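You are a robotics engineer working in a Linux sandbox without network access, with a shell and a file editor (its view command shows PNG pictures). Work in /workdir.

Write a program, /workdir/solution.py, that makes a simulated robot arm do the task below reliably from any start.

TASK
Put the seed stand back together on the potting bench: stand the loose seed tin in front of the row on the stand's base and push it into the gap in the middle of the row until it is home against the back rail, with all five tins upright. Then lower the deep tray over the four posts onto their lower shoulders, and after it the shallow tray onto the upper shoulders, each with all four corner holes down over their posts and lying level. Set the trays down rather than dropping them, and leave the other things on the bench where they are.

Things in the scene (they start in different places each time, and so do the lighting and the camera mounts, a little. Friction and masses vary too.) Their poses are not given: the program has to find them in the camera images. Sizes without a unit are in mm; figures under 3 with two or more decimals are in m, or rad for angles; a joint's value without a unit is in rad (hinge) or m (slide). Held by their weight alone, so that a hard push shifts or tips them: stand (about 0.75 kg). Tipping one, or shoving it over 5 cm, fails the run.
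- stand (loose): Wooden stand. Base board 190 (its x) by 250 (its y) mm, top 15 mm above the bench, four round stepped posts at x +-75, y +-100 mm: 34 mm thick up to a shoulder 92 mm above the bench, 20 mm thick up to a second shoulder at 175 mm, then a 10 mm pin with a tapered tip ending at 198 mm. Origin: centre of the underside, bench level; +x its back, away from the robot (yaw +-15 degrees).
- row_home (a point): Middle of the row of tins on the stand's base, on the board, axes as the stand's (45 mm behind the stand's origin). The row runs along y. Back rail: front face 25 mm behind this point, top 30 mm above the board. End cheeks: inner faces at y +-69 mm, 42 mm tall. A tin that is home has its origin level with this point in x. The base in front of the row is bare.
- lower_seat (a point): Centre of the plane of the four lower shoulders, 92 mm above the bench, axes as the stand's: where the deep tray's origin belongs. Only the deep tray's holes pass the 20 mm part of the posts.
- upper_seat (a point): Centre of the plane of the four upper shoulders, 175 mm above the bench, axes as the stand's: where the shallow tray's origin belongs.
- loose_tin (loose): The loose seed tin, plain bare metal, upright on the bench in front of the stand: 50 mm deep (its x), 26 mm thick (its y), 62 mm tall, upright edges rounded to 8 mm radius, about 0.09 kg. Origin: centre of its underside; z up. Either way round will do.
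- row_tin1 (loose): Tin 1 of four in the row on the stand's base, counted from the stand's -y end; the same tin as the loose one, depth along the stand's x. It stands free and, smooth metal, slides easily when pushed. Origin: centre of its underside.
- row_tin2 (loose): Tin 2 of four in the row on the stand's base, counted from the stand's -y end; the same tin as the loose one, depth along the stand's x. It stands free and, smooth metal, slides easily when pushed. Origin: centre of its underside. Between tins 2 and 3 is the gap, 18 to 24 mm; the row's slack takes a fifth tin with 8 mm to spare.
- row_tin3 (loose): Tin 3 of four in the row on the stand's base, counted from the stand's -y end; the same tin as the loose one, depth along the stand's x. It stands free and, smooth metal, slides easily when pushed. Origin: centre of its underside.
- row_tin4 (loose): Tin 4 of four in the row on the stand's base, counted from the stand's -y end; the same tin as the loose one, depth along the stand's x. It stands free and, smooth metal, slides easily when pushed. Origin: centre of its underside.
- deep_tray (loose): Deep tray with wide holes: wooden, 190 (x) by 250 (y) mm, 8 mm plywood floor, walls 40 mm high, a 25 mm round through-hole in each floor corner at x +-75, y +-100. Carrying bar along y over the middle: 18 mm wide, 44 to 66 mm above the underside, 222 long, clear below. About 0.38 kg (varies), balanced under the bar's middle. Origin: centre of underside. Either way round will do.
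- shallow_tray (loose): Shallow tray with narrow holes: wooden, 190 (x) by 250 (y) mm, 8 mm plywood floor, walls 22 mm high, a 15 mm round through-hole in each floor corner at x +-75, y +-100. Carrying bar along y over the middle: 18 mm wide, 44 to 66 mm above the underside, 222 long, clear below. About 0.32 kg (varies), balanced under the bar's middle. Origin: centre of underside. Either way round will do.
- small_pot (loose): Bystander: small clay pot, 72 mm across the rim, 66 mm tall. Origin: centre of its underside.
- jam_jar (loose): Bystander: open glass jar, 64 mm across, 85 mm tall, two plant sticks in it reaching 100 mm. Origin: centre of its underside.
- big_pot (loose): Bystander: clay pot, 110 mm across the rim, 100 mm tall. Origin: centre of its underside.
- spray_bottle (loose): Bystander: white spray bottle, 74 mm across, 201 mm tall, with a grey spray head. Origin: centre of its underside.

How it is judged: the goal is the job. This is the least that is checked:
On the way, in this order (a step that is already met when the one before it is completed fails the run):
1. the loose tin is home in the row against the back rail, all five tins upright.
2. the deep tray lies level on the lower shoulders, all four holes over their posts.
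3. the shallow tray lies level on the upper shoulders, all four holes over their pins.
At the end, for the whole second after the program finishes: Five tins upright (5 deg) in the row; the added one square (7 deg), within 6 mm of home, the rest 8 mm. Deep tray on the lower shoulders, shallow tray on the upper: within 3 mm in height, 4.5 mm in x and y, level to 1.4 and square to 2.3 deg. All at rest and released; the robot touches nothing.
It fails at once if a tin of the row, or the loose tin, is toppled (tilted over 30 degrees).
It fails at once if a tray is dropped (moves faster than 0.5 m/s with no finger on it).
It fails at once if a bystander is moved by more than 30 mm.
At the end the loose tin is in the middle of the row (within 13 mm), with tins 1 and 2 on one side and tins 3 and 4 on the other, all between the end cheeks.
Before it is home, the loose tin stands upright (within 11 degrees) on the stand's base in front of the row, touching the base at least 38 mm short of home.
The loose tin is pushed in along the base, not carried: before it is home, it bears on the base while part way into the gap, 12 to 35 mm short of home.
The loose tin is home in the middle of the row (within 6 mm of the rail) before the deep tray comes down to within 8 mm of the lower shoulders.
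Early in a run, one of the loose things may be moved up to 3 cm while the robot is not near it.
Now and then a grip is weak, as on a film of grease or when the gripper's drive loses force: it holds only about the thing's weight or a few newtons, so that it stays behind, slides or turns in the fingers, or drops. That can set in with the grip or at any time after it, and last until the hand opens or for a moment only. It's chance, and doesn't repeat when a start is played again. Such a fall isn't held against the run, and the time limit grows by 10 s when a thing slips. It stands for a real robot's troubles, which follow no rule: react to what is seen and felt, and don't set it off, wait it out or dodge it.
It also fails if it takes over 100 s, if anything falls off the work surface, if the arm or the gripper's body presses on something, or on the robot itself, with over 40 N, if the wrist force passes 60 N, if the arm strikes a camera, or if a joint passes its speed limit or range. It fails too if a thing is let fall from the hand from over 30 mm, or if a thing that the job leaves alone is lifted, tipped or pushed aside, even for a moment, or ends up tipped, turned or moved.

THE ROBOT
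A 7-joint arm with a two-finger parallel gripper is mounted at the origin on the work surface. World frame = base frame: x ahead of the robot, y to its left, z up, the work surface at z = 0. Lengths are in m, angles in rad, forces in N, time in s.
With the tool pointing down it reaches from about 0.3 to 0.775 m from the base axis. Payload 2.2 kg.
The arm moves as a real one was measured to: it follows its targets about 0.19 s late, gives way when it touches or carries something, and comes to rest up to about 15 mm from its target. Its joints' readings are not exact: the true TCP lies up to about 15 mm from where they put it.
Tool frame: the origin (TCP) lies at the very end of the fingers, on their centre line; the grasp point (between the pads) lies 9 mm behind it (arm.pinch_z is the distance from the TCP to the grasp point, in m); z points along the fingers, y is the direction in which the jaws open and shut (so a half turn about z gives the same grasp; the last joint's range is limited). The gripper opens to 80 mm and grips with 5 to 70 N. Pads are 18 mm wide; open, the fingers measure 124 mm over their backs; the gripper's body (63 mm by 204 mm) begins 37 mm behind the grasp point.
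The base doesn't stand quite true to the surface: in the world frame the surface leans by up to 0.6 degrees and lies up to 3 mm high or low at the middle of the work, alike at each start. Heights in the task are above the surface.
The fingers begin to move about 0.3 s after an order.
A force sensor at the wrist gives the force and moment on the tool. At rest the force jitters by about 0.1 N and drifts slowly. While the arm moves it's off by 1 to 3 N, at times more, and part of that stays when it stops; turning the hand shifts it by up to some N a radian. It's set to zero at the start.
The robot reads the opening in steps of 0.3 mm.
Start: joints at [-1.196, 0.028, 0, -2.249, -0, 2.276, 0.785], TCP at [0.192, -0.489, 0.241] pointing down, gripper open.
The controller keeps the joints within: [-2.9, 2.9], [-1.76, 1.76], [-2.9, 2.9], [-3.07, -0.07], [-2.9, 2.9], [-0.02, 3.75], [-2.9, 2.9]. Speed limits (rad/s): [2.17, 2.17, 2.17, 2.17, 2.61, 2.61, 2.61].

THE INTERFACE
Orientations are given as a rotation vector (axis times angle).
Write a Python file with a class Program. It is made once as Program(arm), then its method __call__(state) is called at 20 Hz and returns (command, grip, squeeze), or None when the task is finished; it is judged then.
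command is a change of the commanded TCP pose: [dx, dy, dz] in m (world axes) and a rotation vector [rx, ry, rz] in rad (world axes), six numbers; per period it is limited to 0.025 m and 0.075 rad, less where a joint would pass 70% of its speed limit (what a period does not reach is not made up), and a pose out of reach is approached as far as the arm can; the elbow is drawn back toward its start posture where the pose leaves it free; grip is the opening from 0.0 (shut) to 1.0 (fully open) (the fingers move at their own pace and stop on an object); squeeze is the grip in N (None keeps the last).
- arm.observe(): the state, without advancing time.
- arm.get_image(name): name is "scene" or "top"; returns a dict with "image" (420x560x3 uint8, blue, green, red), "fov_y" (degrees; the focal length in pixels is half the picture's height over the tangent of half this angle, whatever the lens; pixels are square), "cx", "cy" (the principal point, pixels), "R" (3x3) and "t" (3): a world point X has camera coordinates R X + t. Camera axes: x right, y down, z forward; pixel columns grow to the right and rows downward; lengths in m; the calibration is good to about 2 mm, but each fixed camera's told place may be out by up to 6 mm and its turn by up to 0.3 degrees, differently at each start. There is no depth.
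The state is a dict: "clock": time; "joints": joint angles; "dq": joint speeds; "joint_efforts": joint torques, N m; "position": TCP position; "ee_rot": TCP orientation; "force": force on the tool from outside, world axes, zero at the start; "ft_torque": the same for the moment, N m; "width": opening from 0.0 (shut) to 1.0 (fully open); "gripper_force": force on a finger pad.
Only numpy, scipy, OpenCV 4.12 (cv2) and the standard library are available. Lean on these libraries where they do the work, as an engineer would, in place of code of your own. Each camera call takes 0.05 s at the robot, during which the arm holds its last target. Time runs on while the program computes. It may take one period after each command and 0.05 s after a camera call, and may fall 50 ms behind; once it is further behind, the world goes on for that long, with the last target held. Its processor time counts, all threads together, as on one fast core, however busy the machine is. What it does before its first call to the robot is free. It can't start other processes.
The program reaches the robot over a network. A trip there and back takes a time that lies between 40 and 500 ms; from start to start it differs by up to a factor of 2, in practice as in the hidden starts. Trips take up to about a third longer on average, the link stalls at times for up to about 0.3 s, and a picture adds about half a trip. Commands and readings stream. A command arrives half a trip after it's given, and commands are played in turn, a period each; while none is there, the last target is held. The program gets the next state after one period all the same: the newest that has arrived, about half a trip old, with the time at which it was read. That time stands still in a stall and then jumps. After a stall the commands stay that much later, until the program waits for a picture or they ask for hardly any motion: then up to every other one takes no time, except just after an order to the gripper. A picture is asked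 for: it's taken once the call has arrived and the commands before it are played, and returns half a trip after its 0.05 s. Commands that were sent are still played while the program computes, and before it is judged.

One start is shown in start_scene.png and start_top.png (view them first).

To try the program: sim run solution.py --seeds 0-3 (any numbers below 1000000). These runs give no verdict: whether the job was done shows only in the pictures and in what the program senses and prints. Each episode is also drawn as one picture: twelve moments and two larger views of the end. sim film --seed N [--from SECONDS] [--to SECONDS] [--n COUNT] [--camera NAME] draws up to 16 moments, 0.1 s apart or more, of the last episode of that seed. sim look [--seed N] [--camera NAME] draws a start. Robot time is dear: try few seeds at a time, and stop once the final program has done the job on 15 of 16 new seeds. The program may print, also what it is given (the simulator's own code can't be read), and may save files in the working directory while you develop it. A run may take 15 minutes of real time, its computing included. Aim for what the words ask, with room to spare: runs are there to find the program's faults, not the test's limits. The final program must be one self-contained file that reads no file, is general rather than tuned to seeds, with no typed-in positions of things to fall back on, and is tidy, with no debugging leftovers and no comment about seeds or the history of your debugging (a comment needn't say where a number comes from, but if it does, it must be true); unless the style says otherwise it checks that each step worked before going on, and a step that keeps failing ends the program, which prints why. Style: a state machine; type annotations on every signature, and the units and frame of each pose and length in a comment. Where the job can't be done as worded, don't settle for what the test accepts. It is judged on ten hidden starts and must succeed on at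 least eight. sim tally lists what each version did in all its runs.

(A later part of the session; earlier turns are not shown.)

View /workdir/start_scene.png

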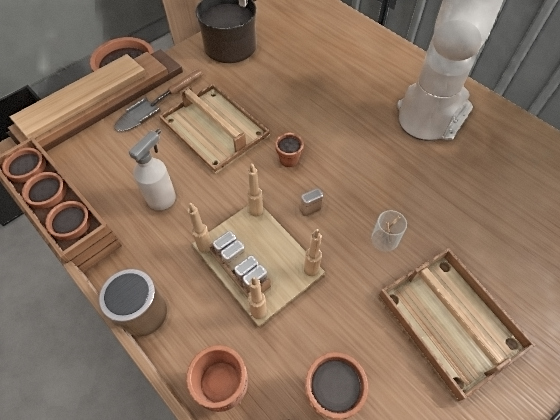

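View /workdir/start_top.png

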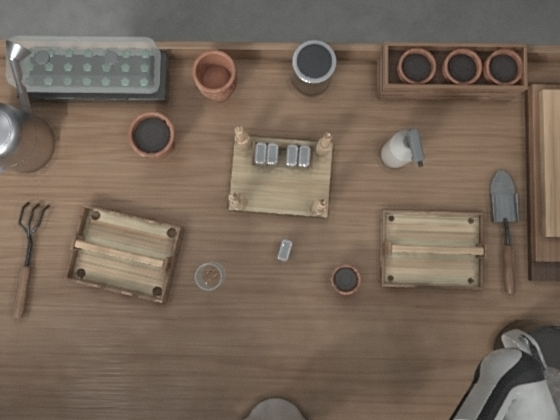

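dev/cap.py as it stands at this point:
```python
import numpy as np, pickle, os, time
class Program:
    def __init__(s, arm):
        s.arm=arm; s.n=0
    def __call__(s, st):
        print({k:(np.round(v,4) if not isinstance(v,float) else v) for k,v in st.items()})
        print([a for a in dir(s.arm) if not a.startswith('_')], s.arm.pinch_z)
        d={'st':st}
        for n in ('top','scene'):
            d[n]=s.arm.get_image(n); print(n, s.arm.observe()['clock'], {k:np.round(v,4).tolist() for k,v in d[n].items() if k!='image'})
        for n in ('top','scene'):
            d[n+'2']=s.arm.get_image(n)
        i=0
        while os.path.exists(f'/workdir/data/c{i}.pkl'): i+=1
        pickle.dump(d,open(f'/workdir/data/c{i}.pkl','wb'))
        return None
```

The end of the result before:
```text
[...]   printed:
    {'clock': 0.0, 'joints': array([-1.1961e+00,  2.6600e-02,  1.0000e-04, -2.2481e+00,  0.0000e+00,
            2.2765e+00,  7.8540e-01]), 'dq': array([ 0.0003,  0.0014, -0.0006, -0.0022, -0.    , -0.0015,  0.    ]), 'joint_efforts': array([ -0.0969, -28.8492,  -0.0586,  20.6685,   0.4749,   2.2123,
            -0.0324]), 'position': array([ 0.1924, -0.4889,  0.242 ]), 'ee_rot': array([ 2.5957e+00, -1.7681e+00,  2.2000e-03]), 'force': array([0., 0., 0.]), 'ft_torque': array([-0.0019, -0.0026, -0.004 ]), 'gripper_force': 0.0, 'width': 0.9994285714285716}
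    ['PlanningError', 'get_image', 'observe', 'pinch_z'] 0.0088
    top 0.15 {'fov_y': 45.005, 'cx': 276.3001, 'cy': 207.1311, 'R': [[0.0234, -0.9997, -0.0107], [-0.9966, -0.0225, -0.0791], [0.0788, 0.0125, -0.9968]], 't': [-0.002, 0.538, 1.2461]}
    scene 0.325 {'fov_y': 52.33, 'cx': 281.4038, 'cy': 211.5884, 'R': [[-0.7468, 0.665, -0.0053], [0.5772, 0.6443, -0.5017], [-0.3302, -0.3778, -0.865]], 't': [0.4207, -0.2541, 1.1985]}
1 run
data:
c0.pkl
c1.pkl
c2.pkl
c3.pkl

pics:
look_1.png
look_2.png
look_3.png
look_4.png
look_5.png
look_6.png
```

```bash
cd /workdir; for s in 4 5 6 7 8 9 10 11; do sim run dev/cap.py --seeds $s >/dev/null; done; cat > dev/v.py <<'E'
import pickle,cv2,numpy as np
D=[pickle.load(open(f'data/c{i}.pkl','rb')) for i in range(12)]
for n in ('top','scene'):
    im=np.vstack([np.hstack([D[r*3+c][n]['image'] for c in range(3)]) for r in range(4)])
    cv2.imwrite(f'pics/all_{n}.png',im)
    cv2.imwrite(f'pics/big_{n}.png',cv2.resize(D[0][n]['image'],None,fx=3,fy=3,interpolation=cv2.INTER_CUBIC))
    print(n,np.std(D[0][n]['image'].astype(float)-D[0][n+'2']['image']))
    print([np.round(-d[n]['R'].T@d[n]['t'],3) for d in D])
E
python3 dev/v.py
```

View /workdir/pics/all_top.png

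View /workdir/pics/all_scene.png

View /workdir/pics/big_top.png

View /workdir/pics/big_scene.png

```text
top 2.3349784306844645
[array([ 0.431, -0.016,  1.257]), array([ 0.413, -0.006,  1.279]), array([0.424, 0.011, 1.286]), array([ 0.438, -0.005,  1.285]), array([ 0.415, -0.018,  1.28 ]), array([0.425, 0.005, 1.269]), array([ 0.451, -0.021,  1.271]), array([ 0.412, -0.015,  1.262]), array([0.444, 0.003, 1.275]), array([ 0.424, -0.006,  1.283]), array([ 0.45 , -0.013,  1.288]), array([ 0.421, -0.014,  1.289])]
scene 2.1666758037156897
[array([0.838, 0.346, 0.924]), array([0.841, 0.322, 0.888]), array([0.857, 0.354, 0.909]), array([0.857, 0.337, 0.911]), array([0.853, 0.362, 0.912]), array([0.845, 0.333, 0.912]), array([0.84 , 0.338, 0.917]), array([0.831, 0.331, 0.886]), array([0.87 , 0.345, 0.886]), array([0.846, 0.353, 0.897]), array([0.842, 0.351, 0.909]), array([0.833, 0.362, 0.909])]
```

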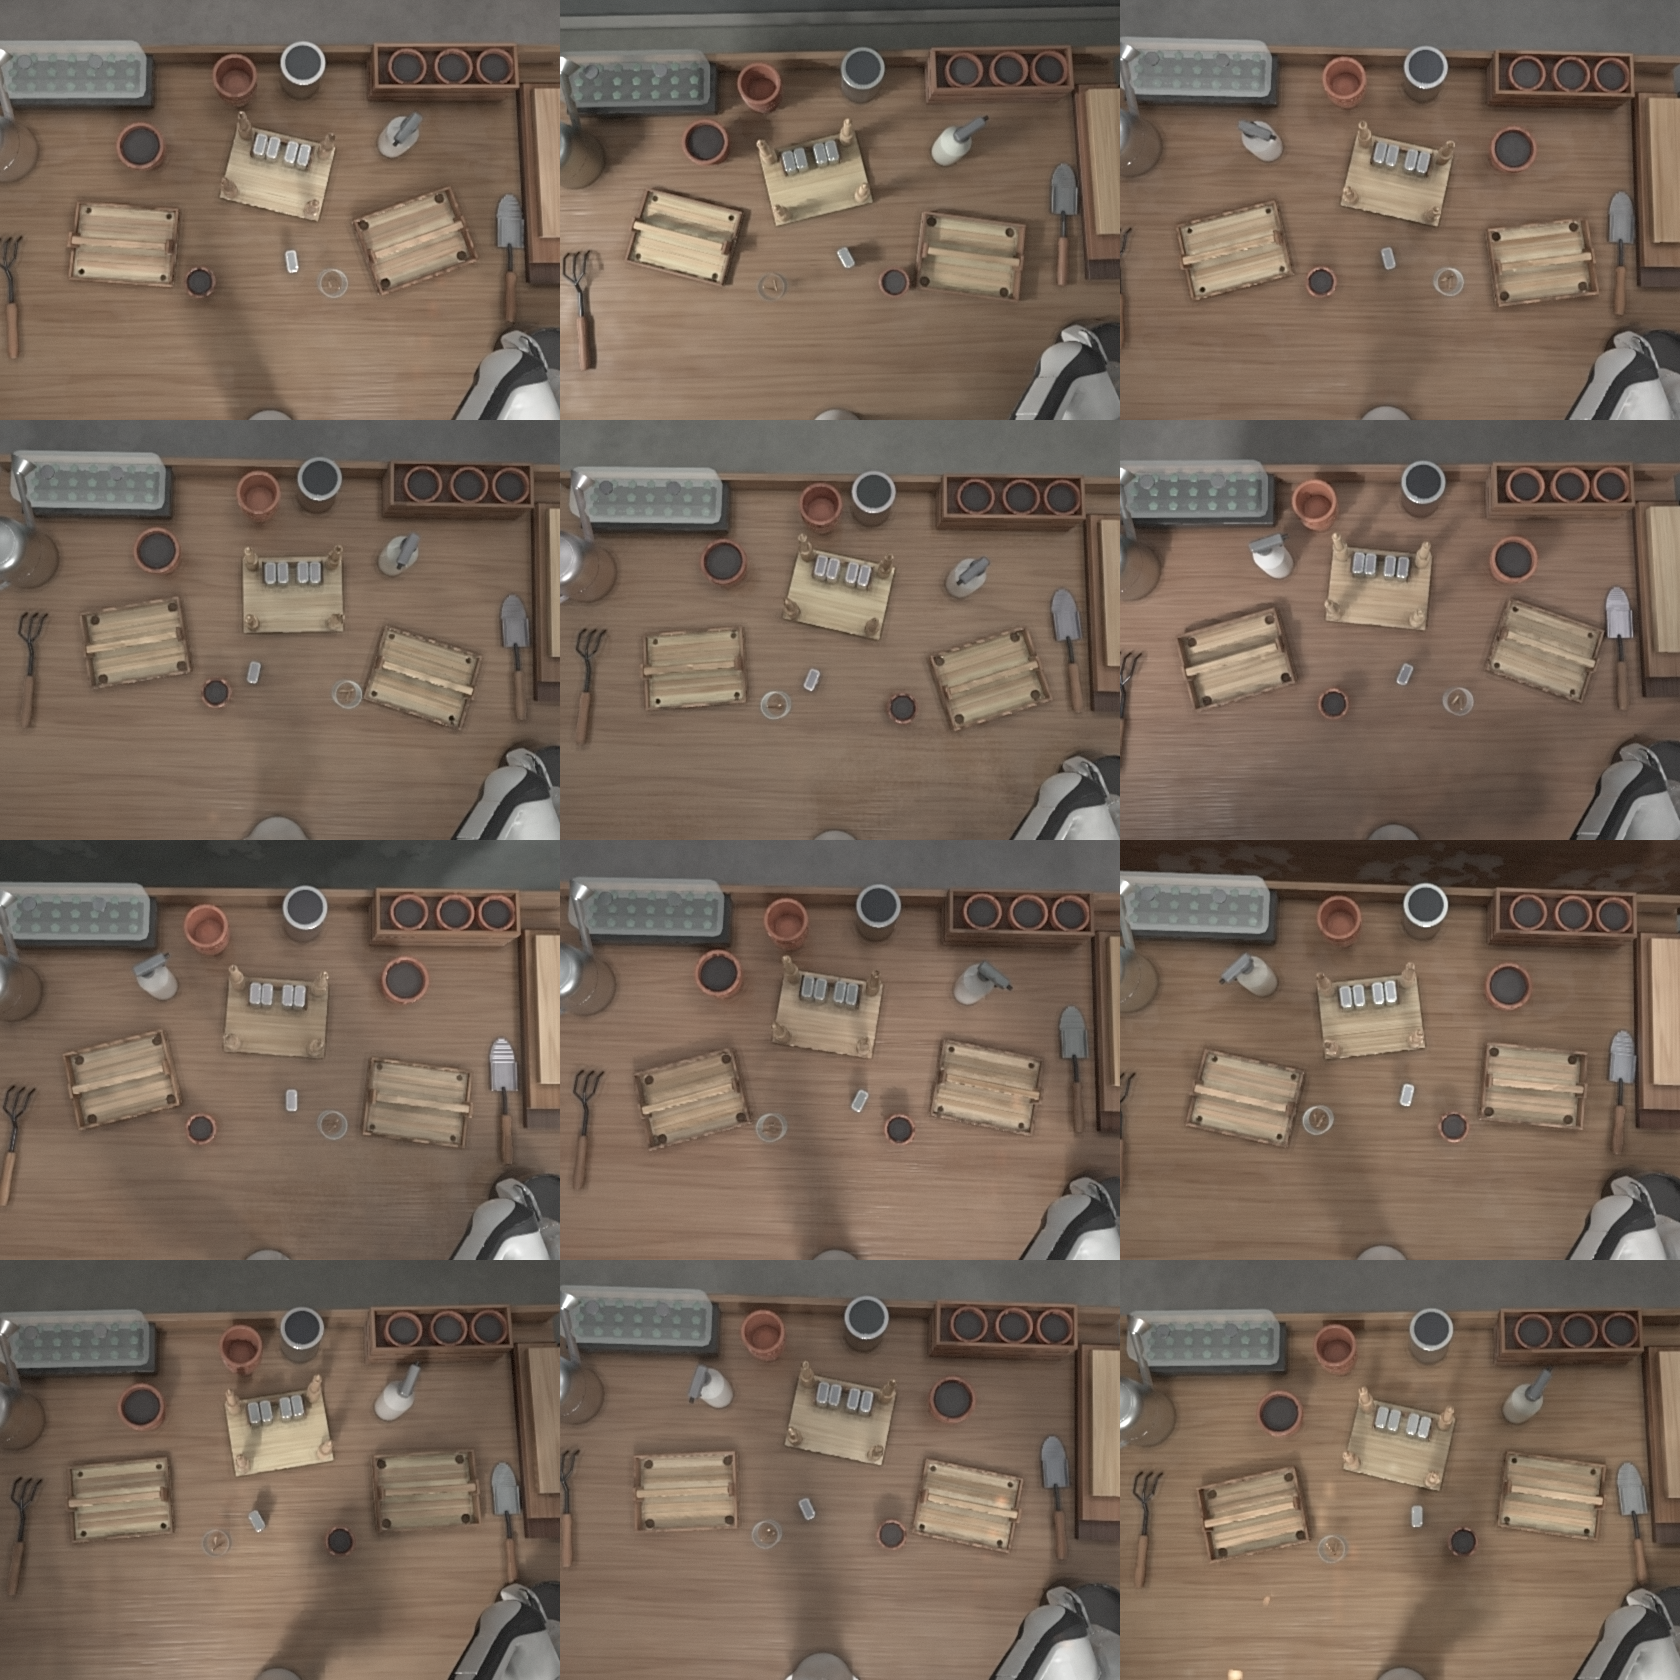

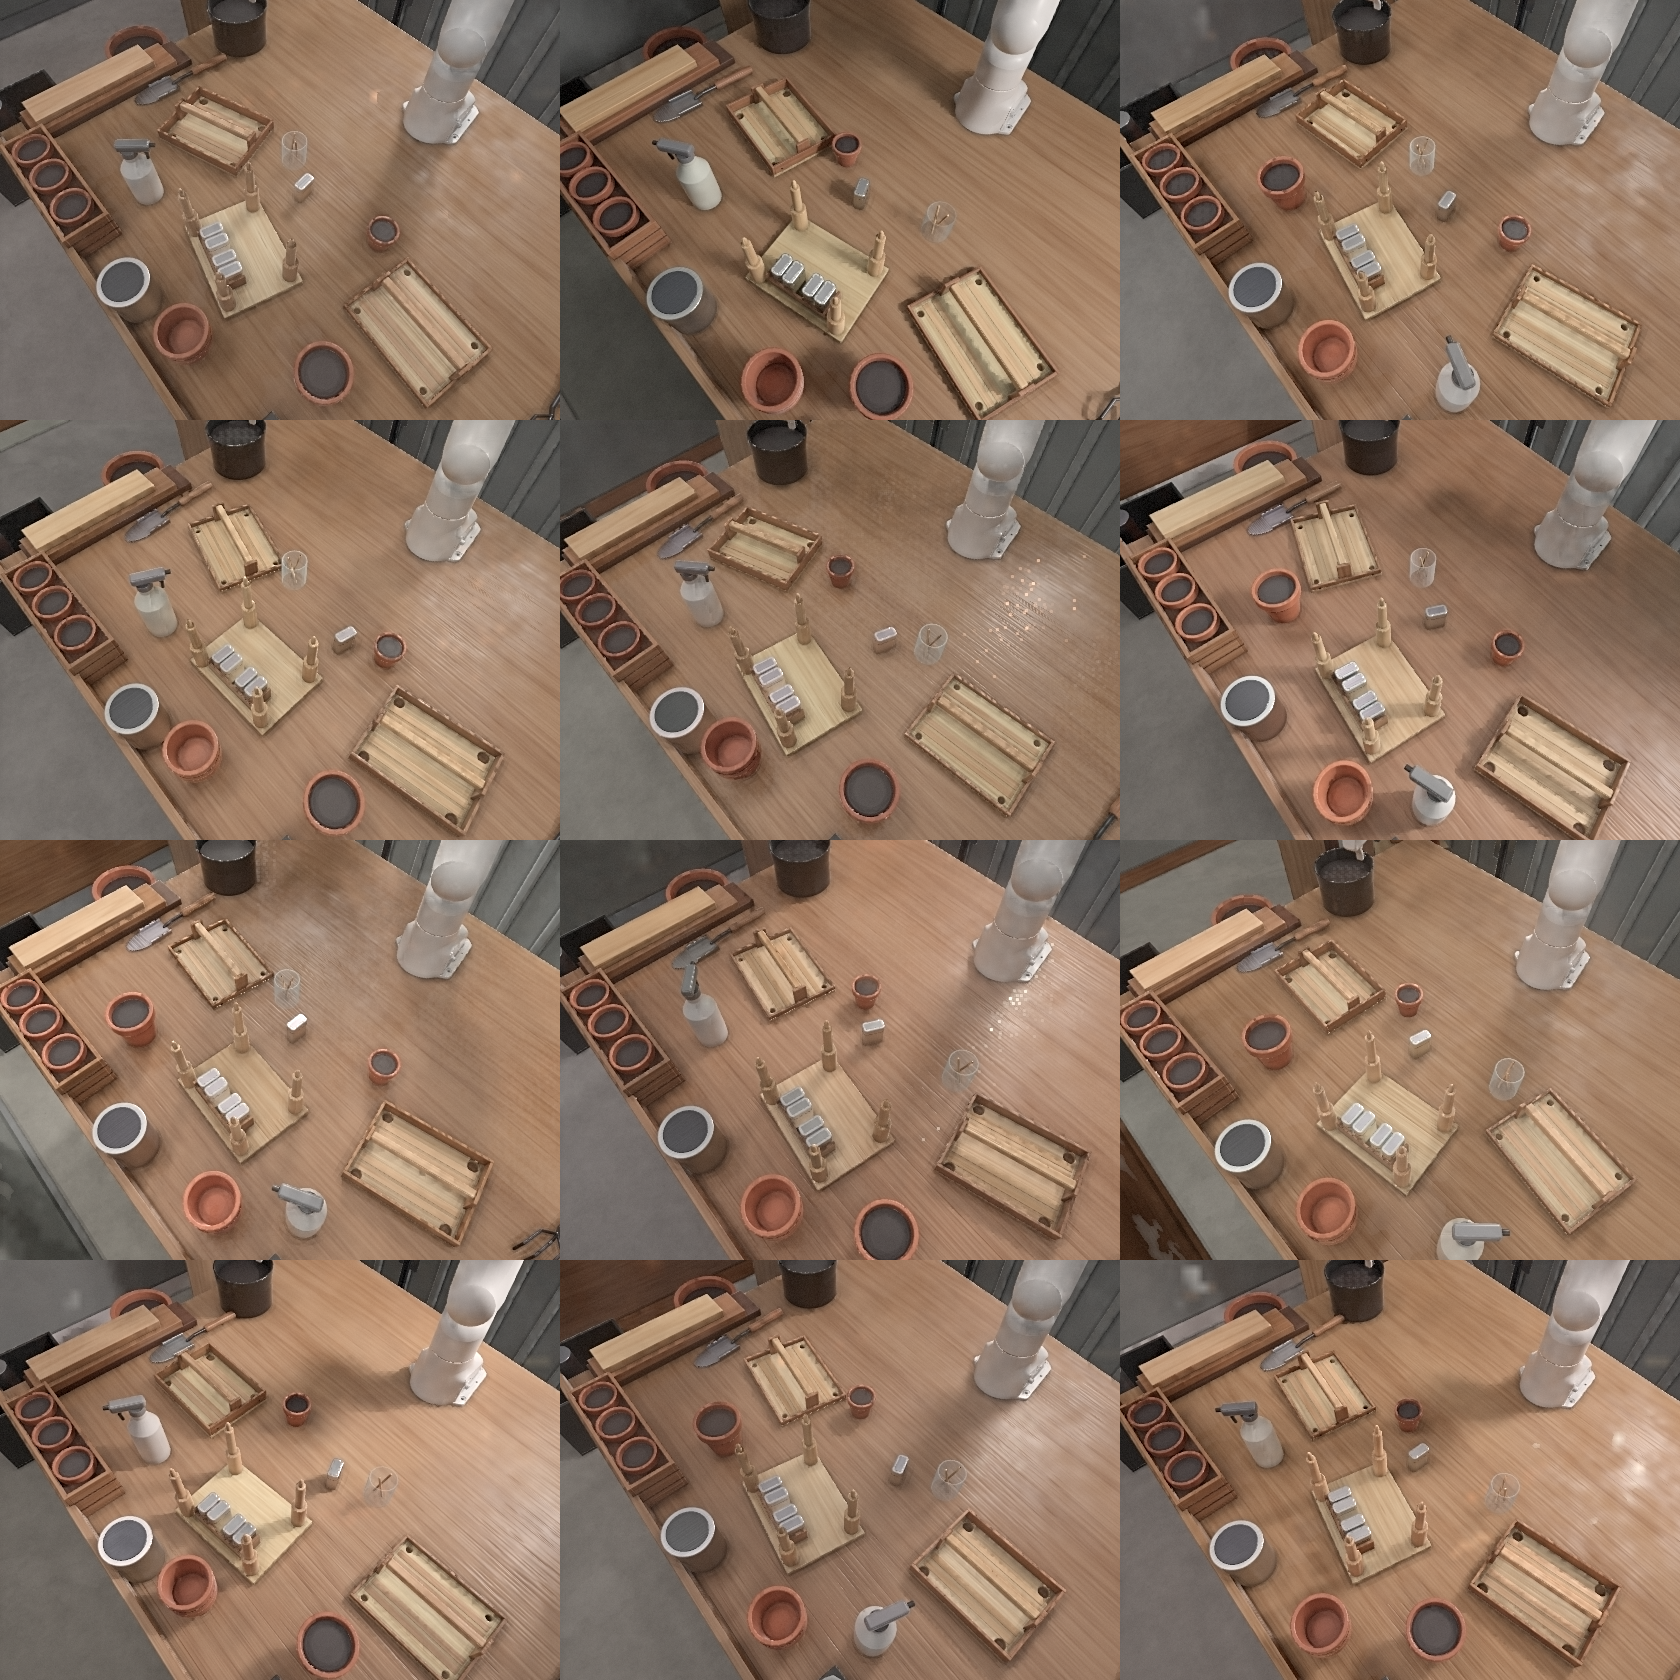

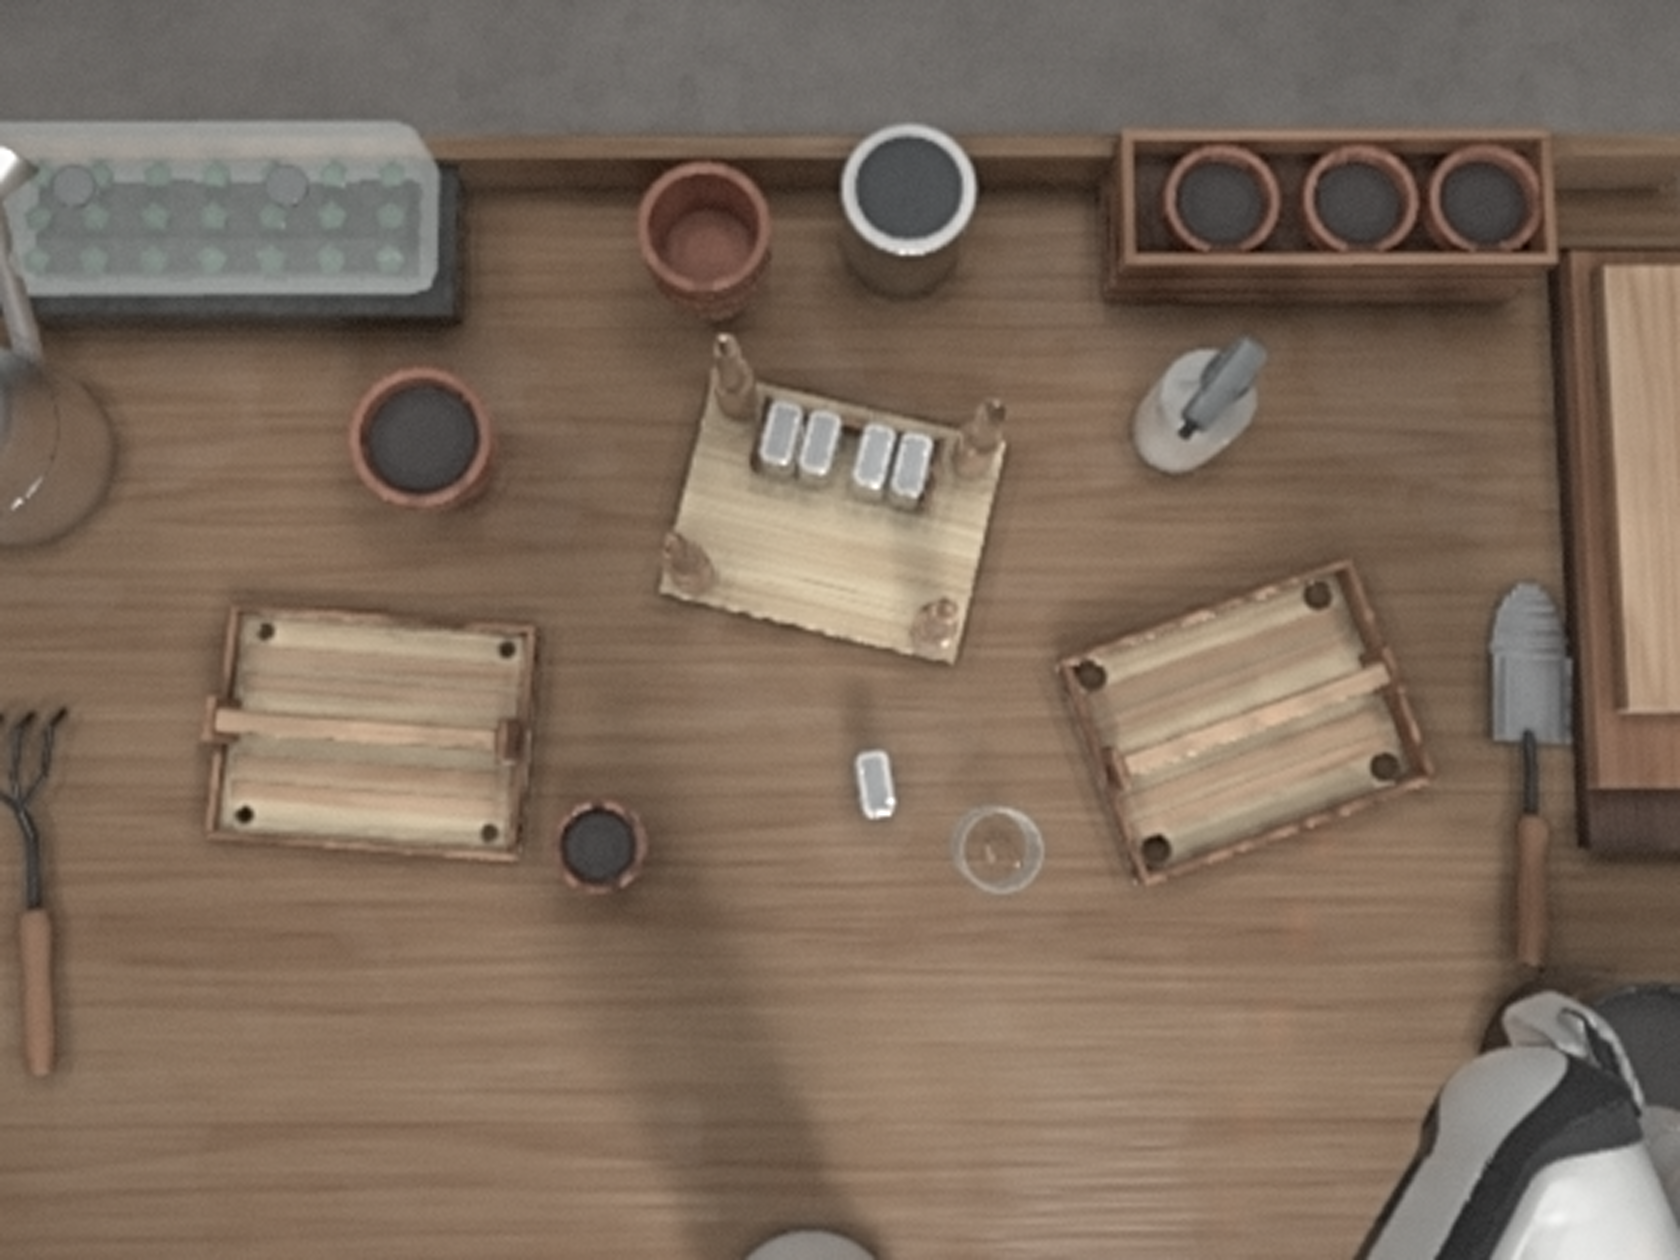

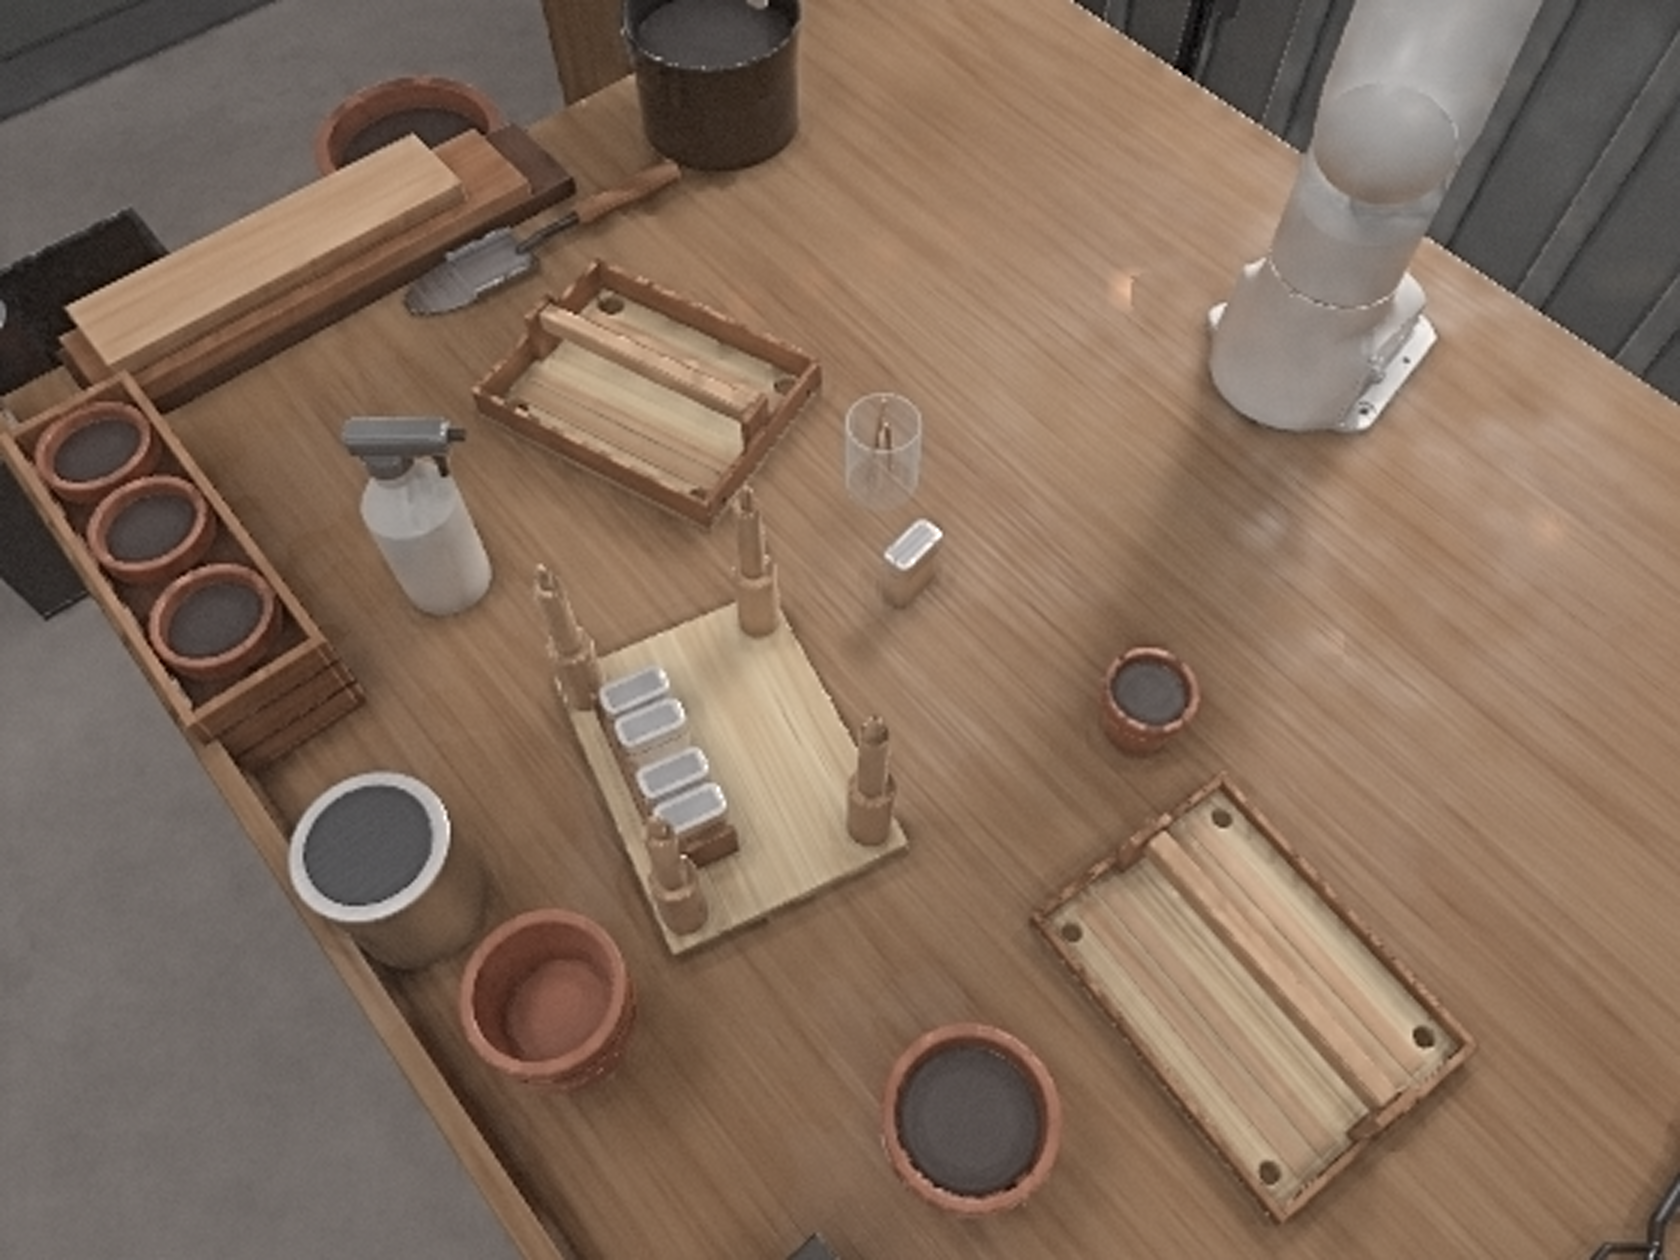

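```bash
cd /workdir; cat > dev/v2.py <<'E'
import pickle,cv2,numpy as np
D=[pickle.load(open(f'data/c{i}.pkl','rb')) for i in range(12)]
rows=[]
for i in (0,1,7,11):
    r=[]
    for n in ('top','scene'):
        im=cv2.GaussianBlur(D[i][n]['image'].astype(np.float32),(0,0),0.7)+1
        L=np.log(im); b,g,rr=L[...,0],L[...,1],L[...,2]
        y=(g-0.55*b-0.45*rr)
        if n=='top': r+= [np.clip(128+y*1200,0,255), np.clip((rr-b)*400,0,255)]
        else: r+=[np.clip(128+y*1200,0,255)]
    rows.append(np.hstack(r))
cv2.imwrite('pics/ch.png',np.vstack(rows).astype(np.uint8))
a=cv2.resize(D[1]['top']['image'][110:310,180:480],None,fx=6,fy=6,interpolation=cv2.INTER_CUBIC)
cv2.imwrite('pics/z1.png',a)
a=cv2.resize(D[1]['scene']['image'][170:420,170:510],None,fx=5,fy=5,interpolation=cv2.INTER_CUBIC)
cv2.imwrite('pics/z2.png',a)
E
python3 dev/v2.py
```

View /workdir/pics/ch.png

View /workdir/pics/z1.png

View /workdir/pics/z2.png

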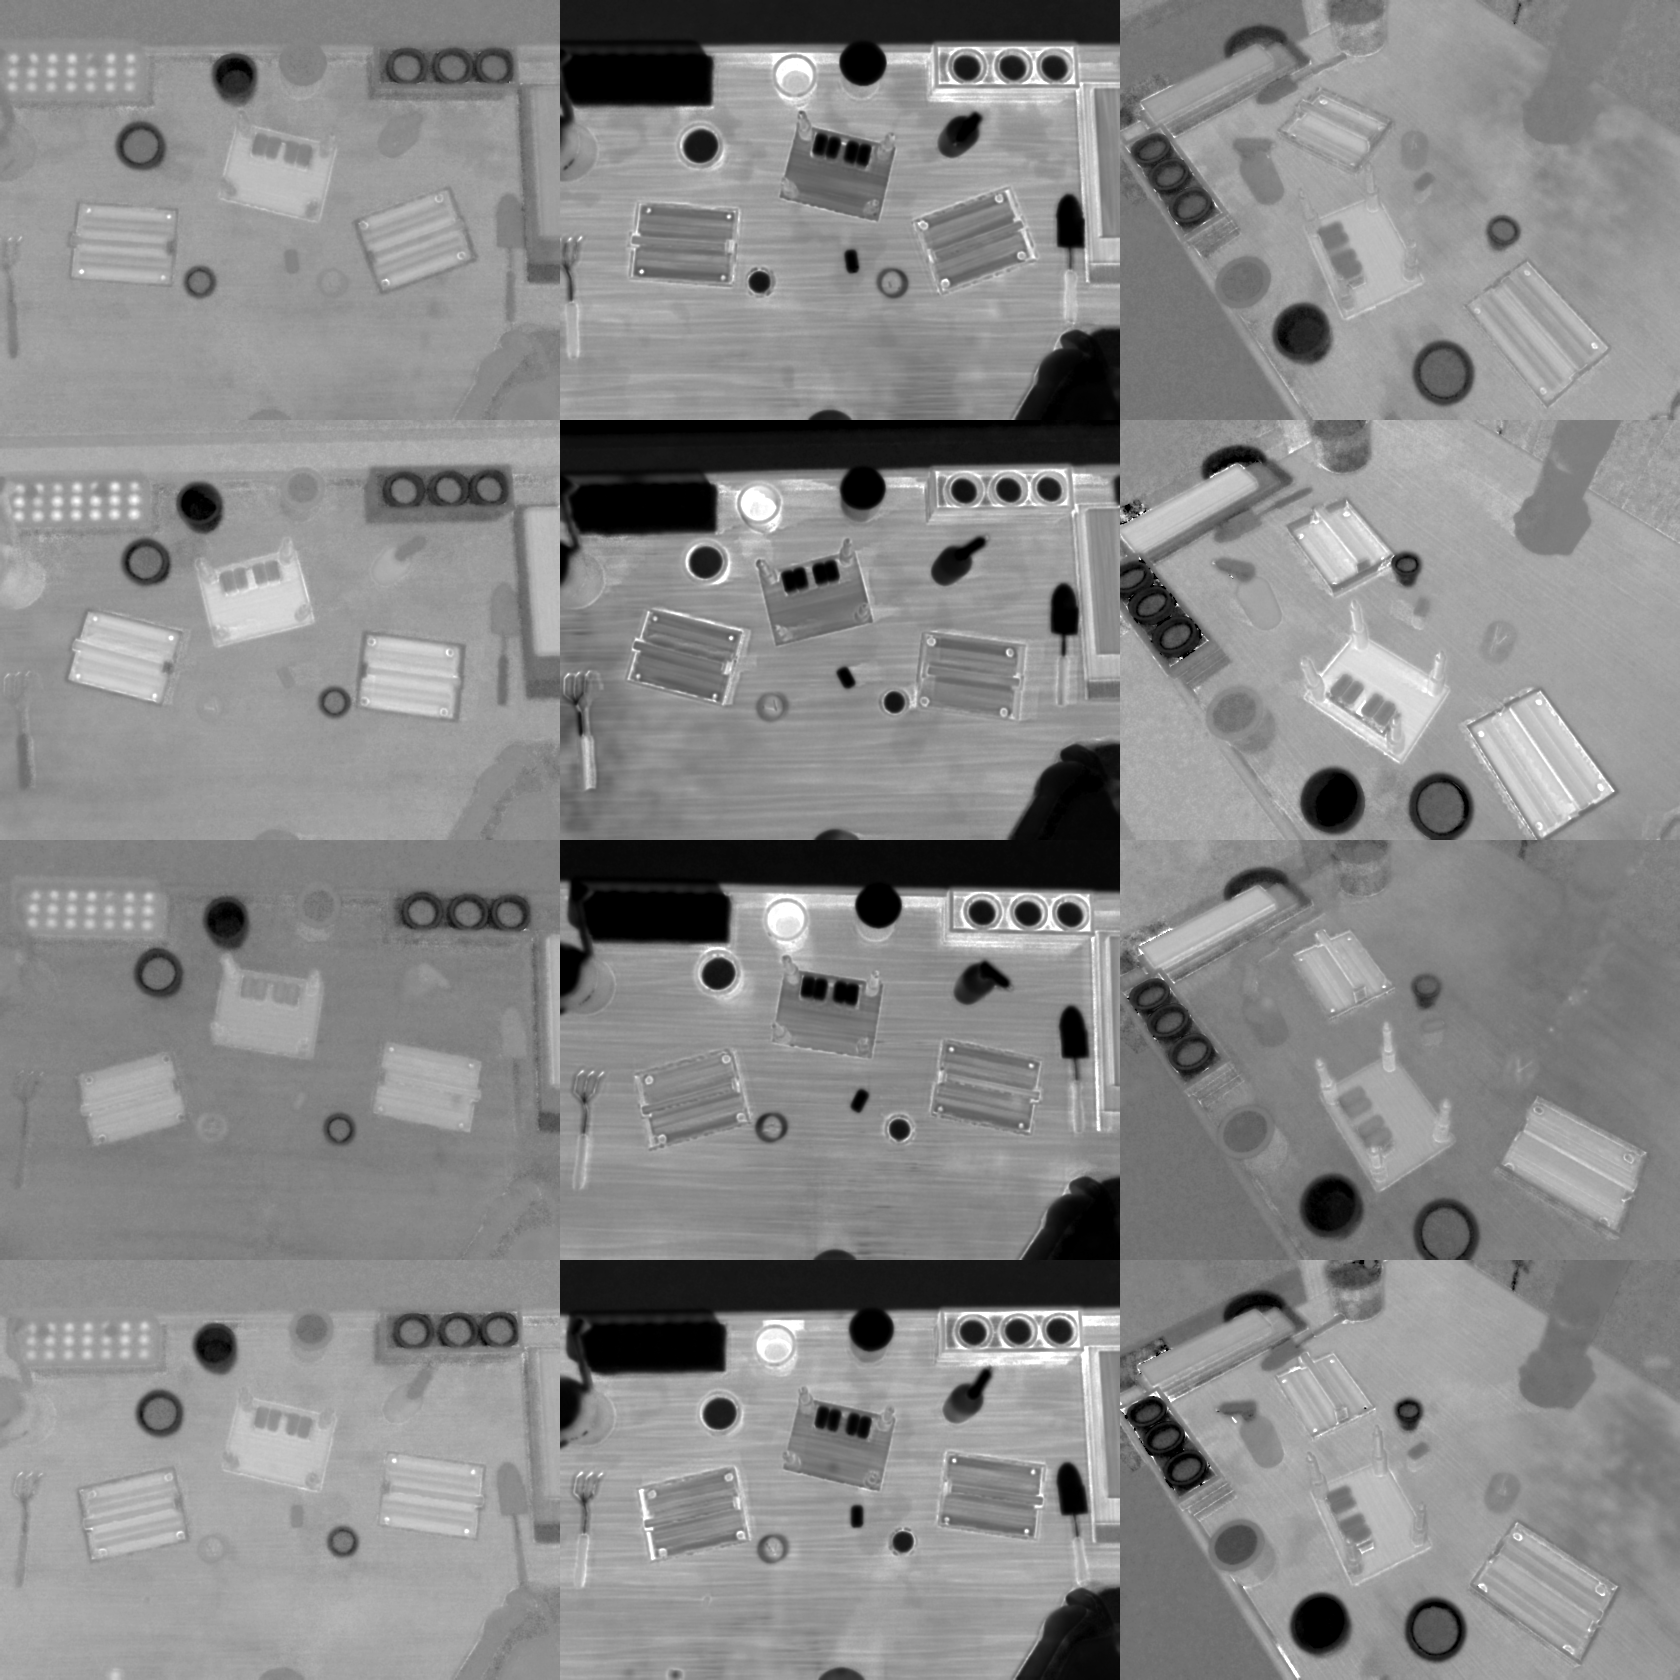

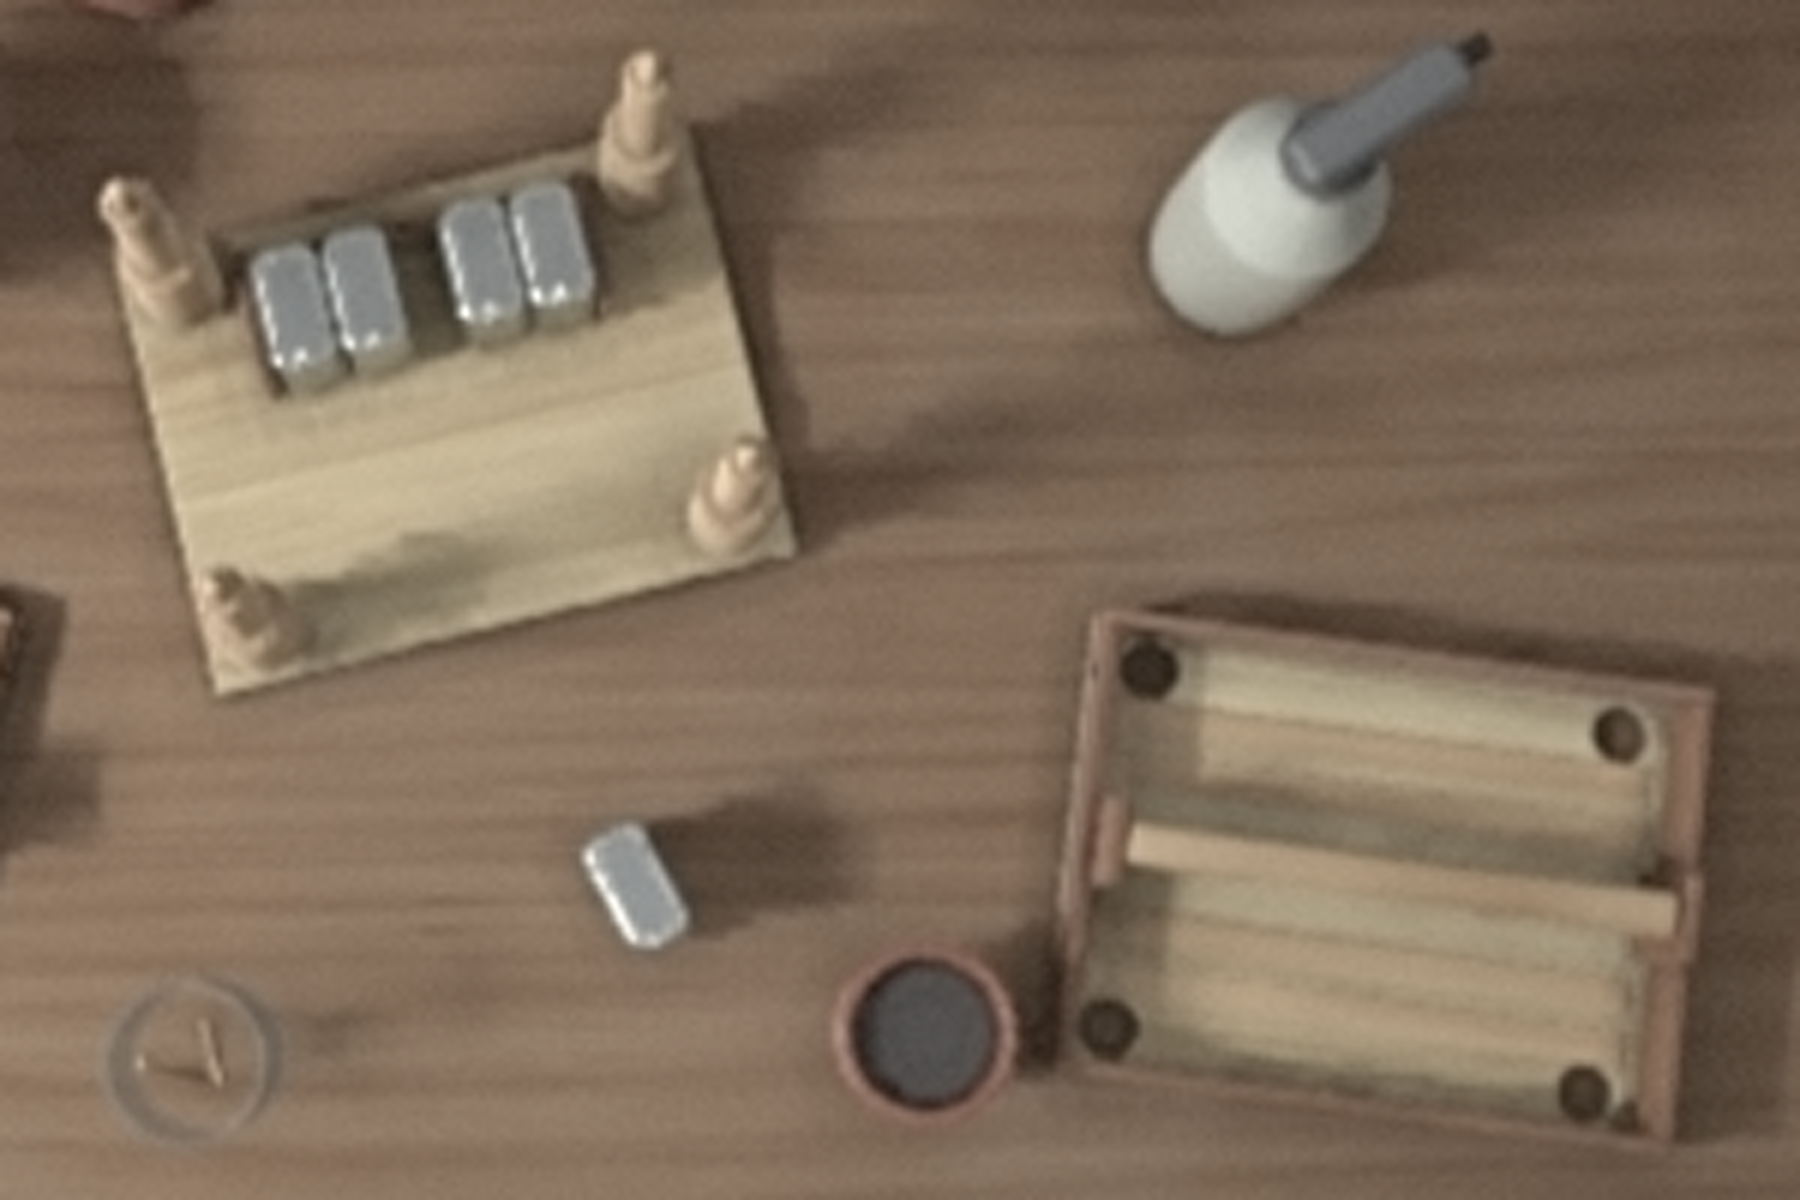

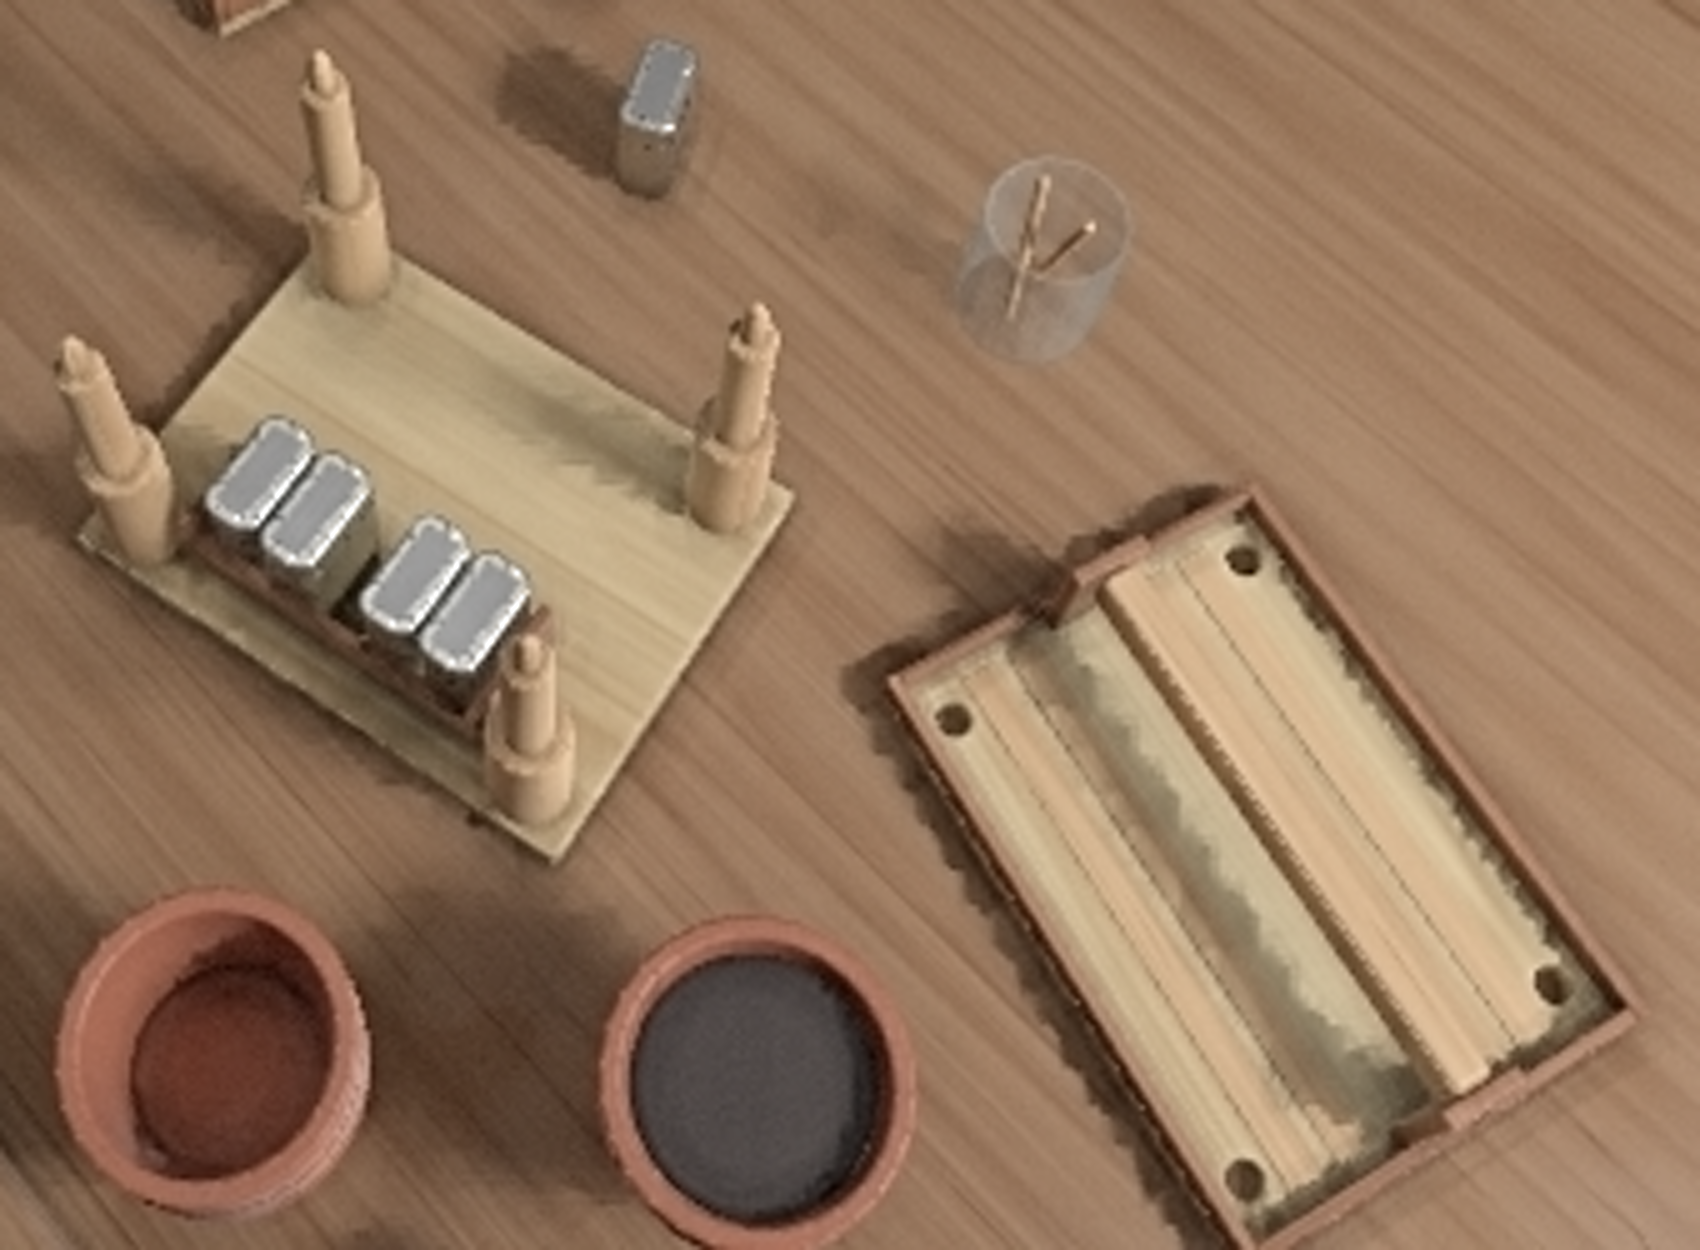

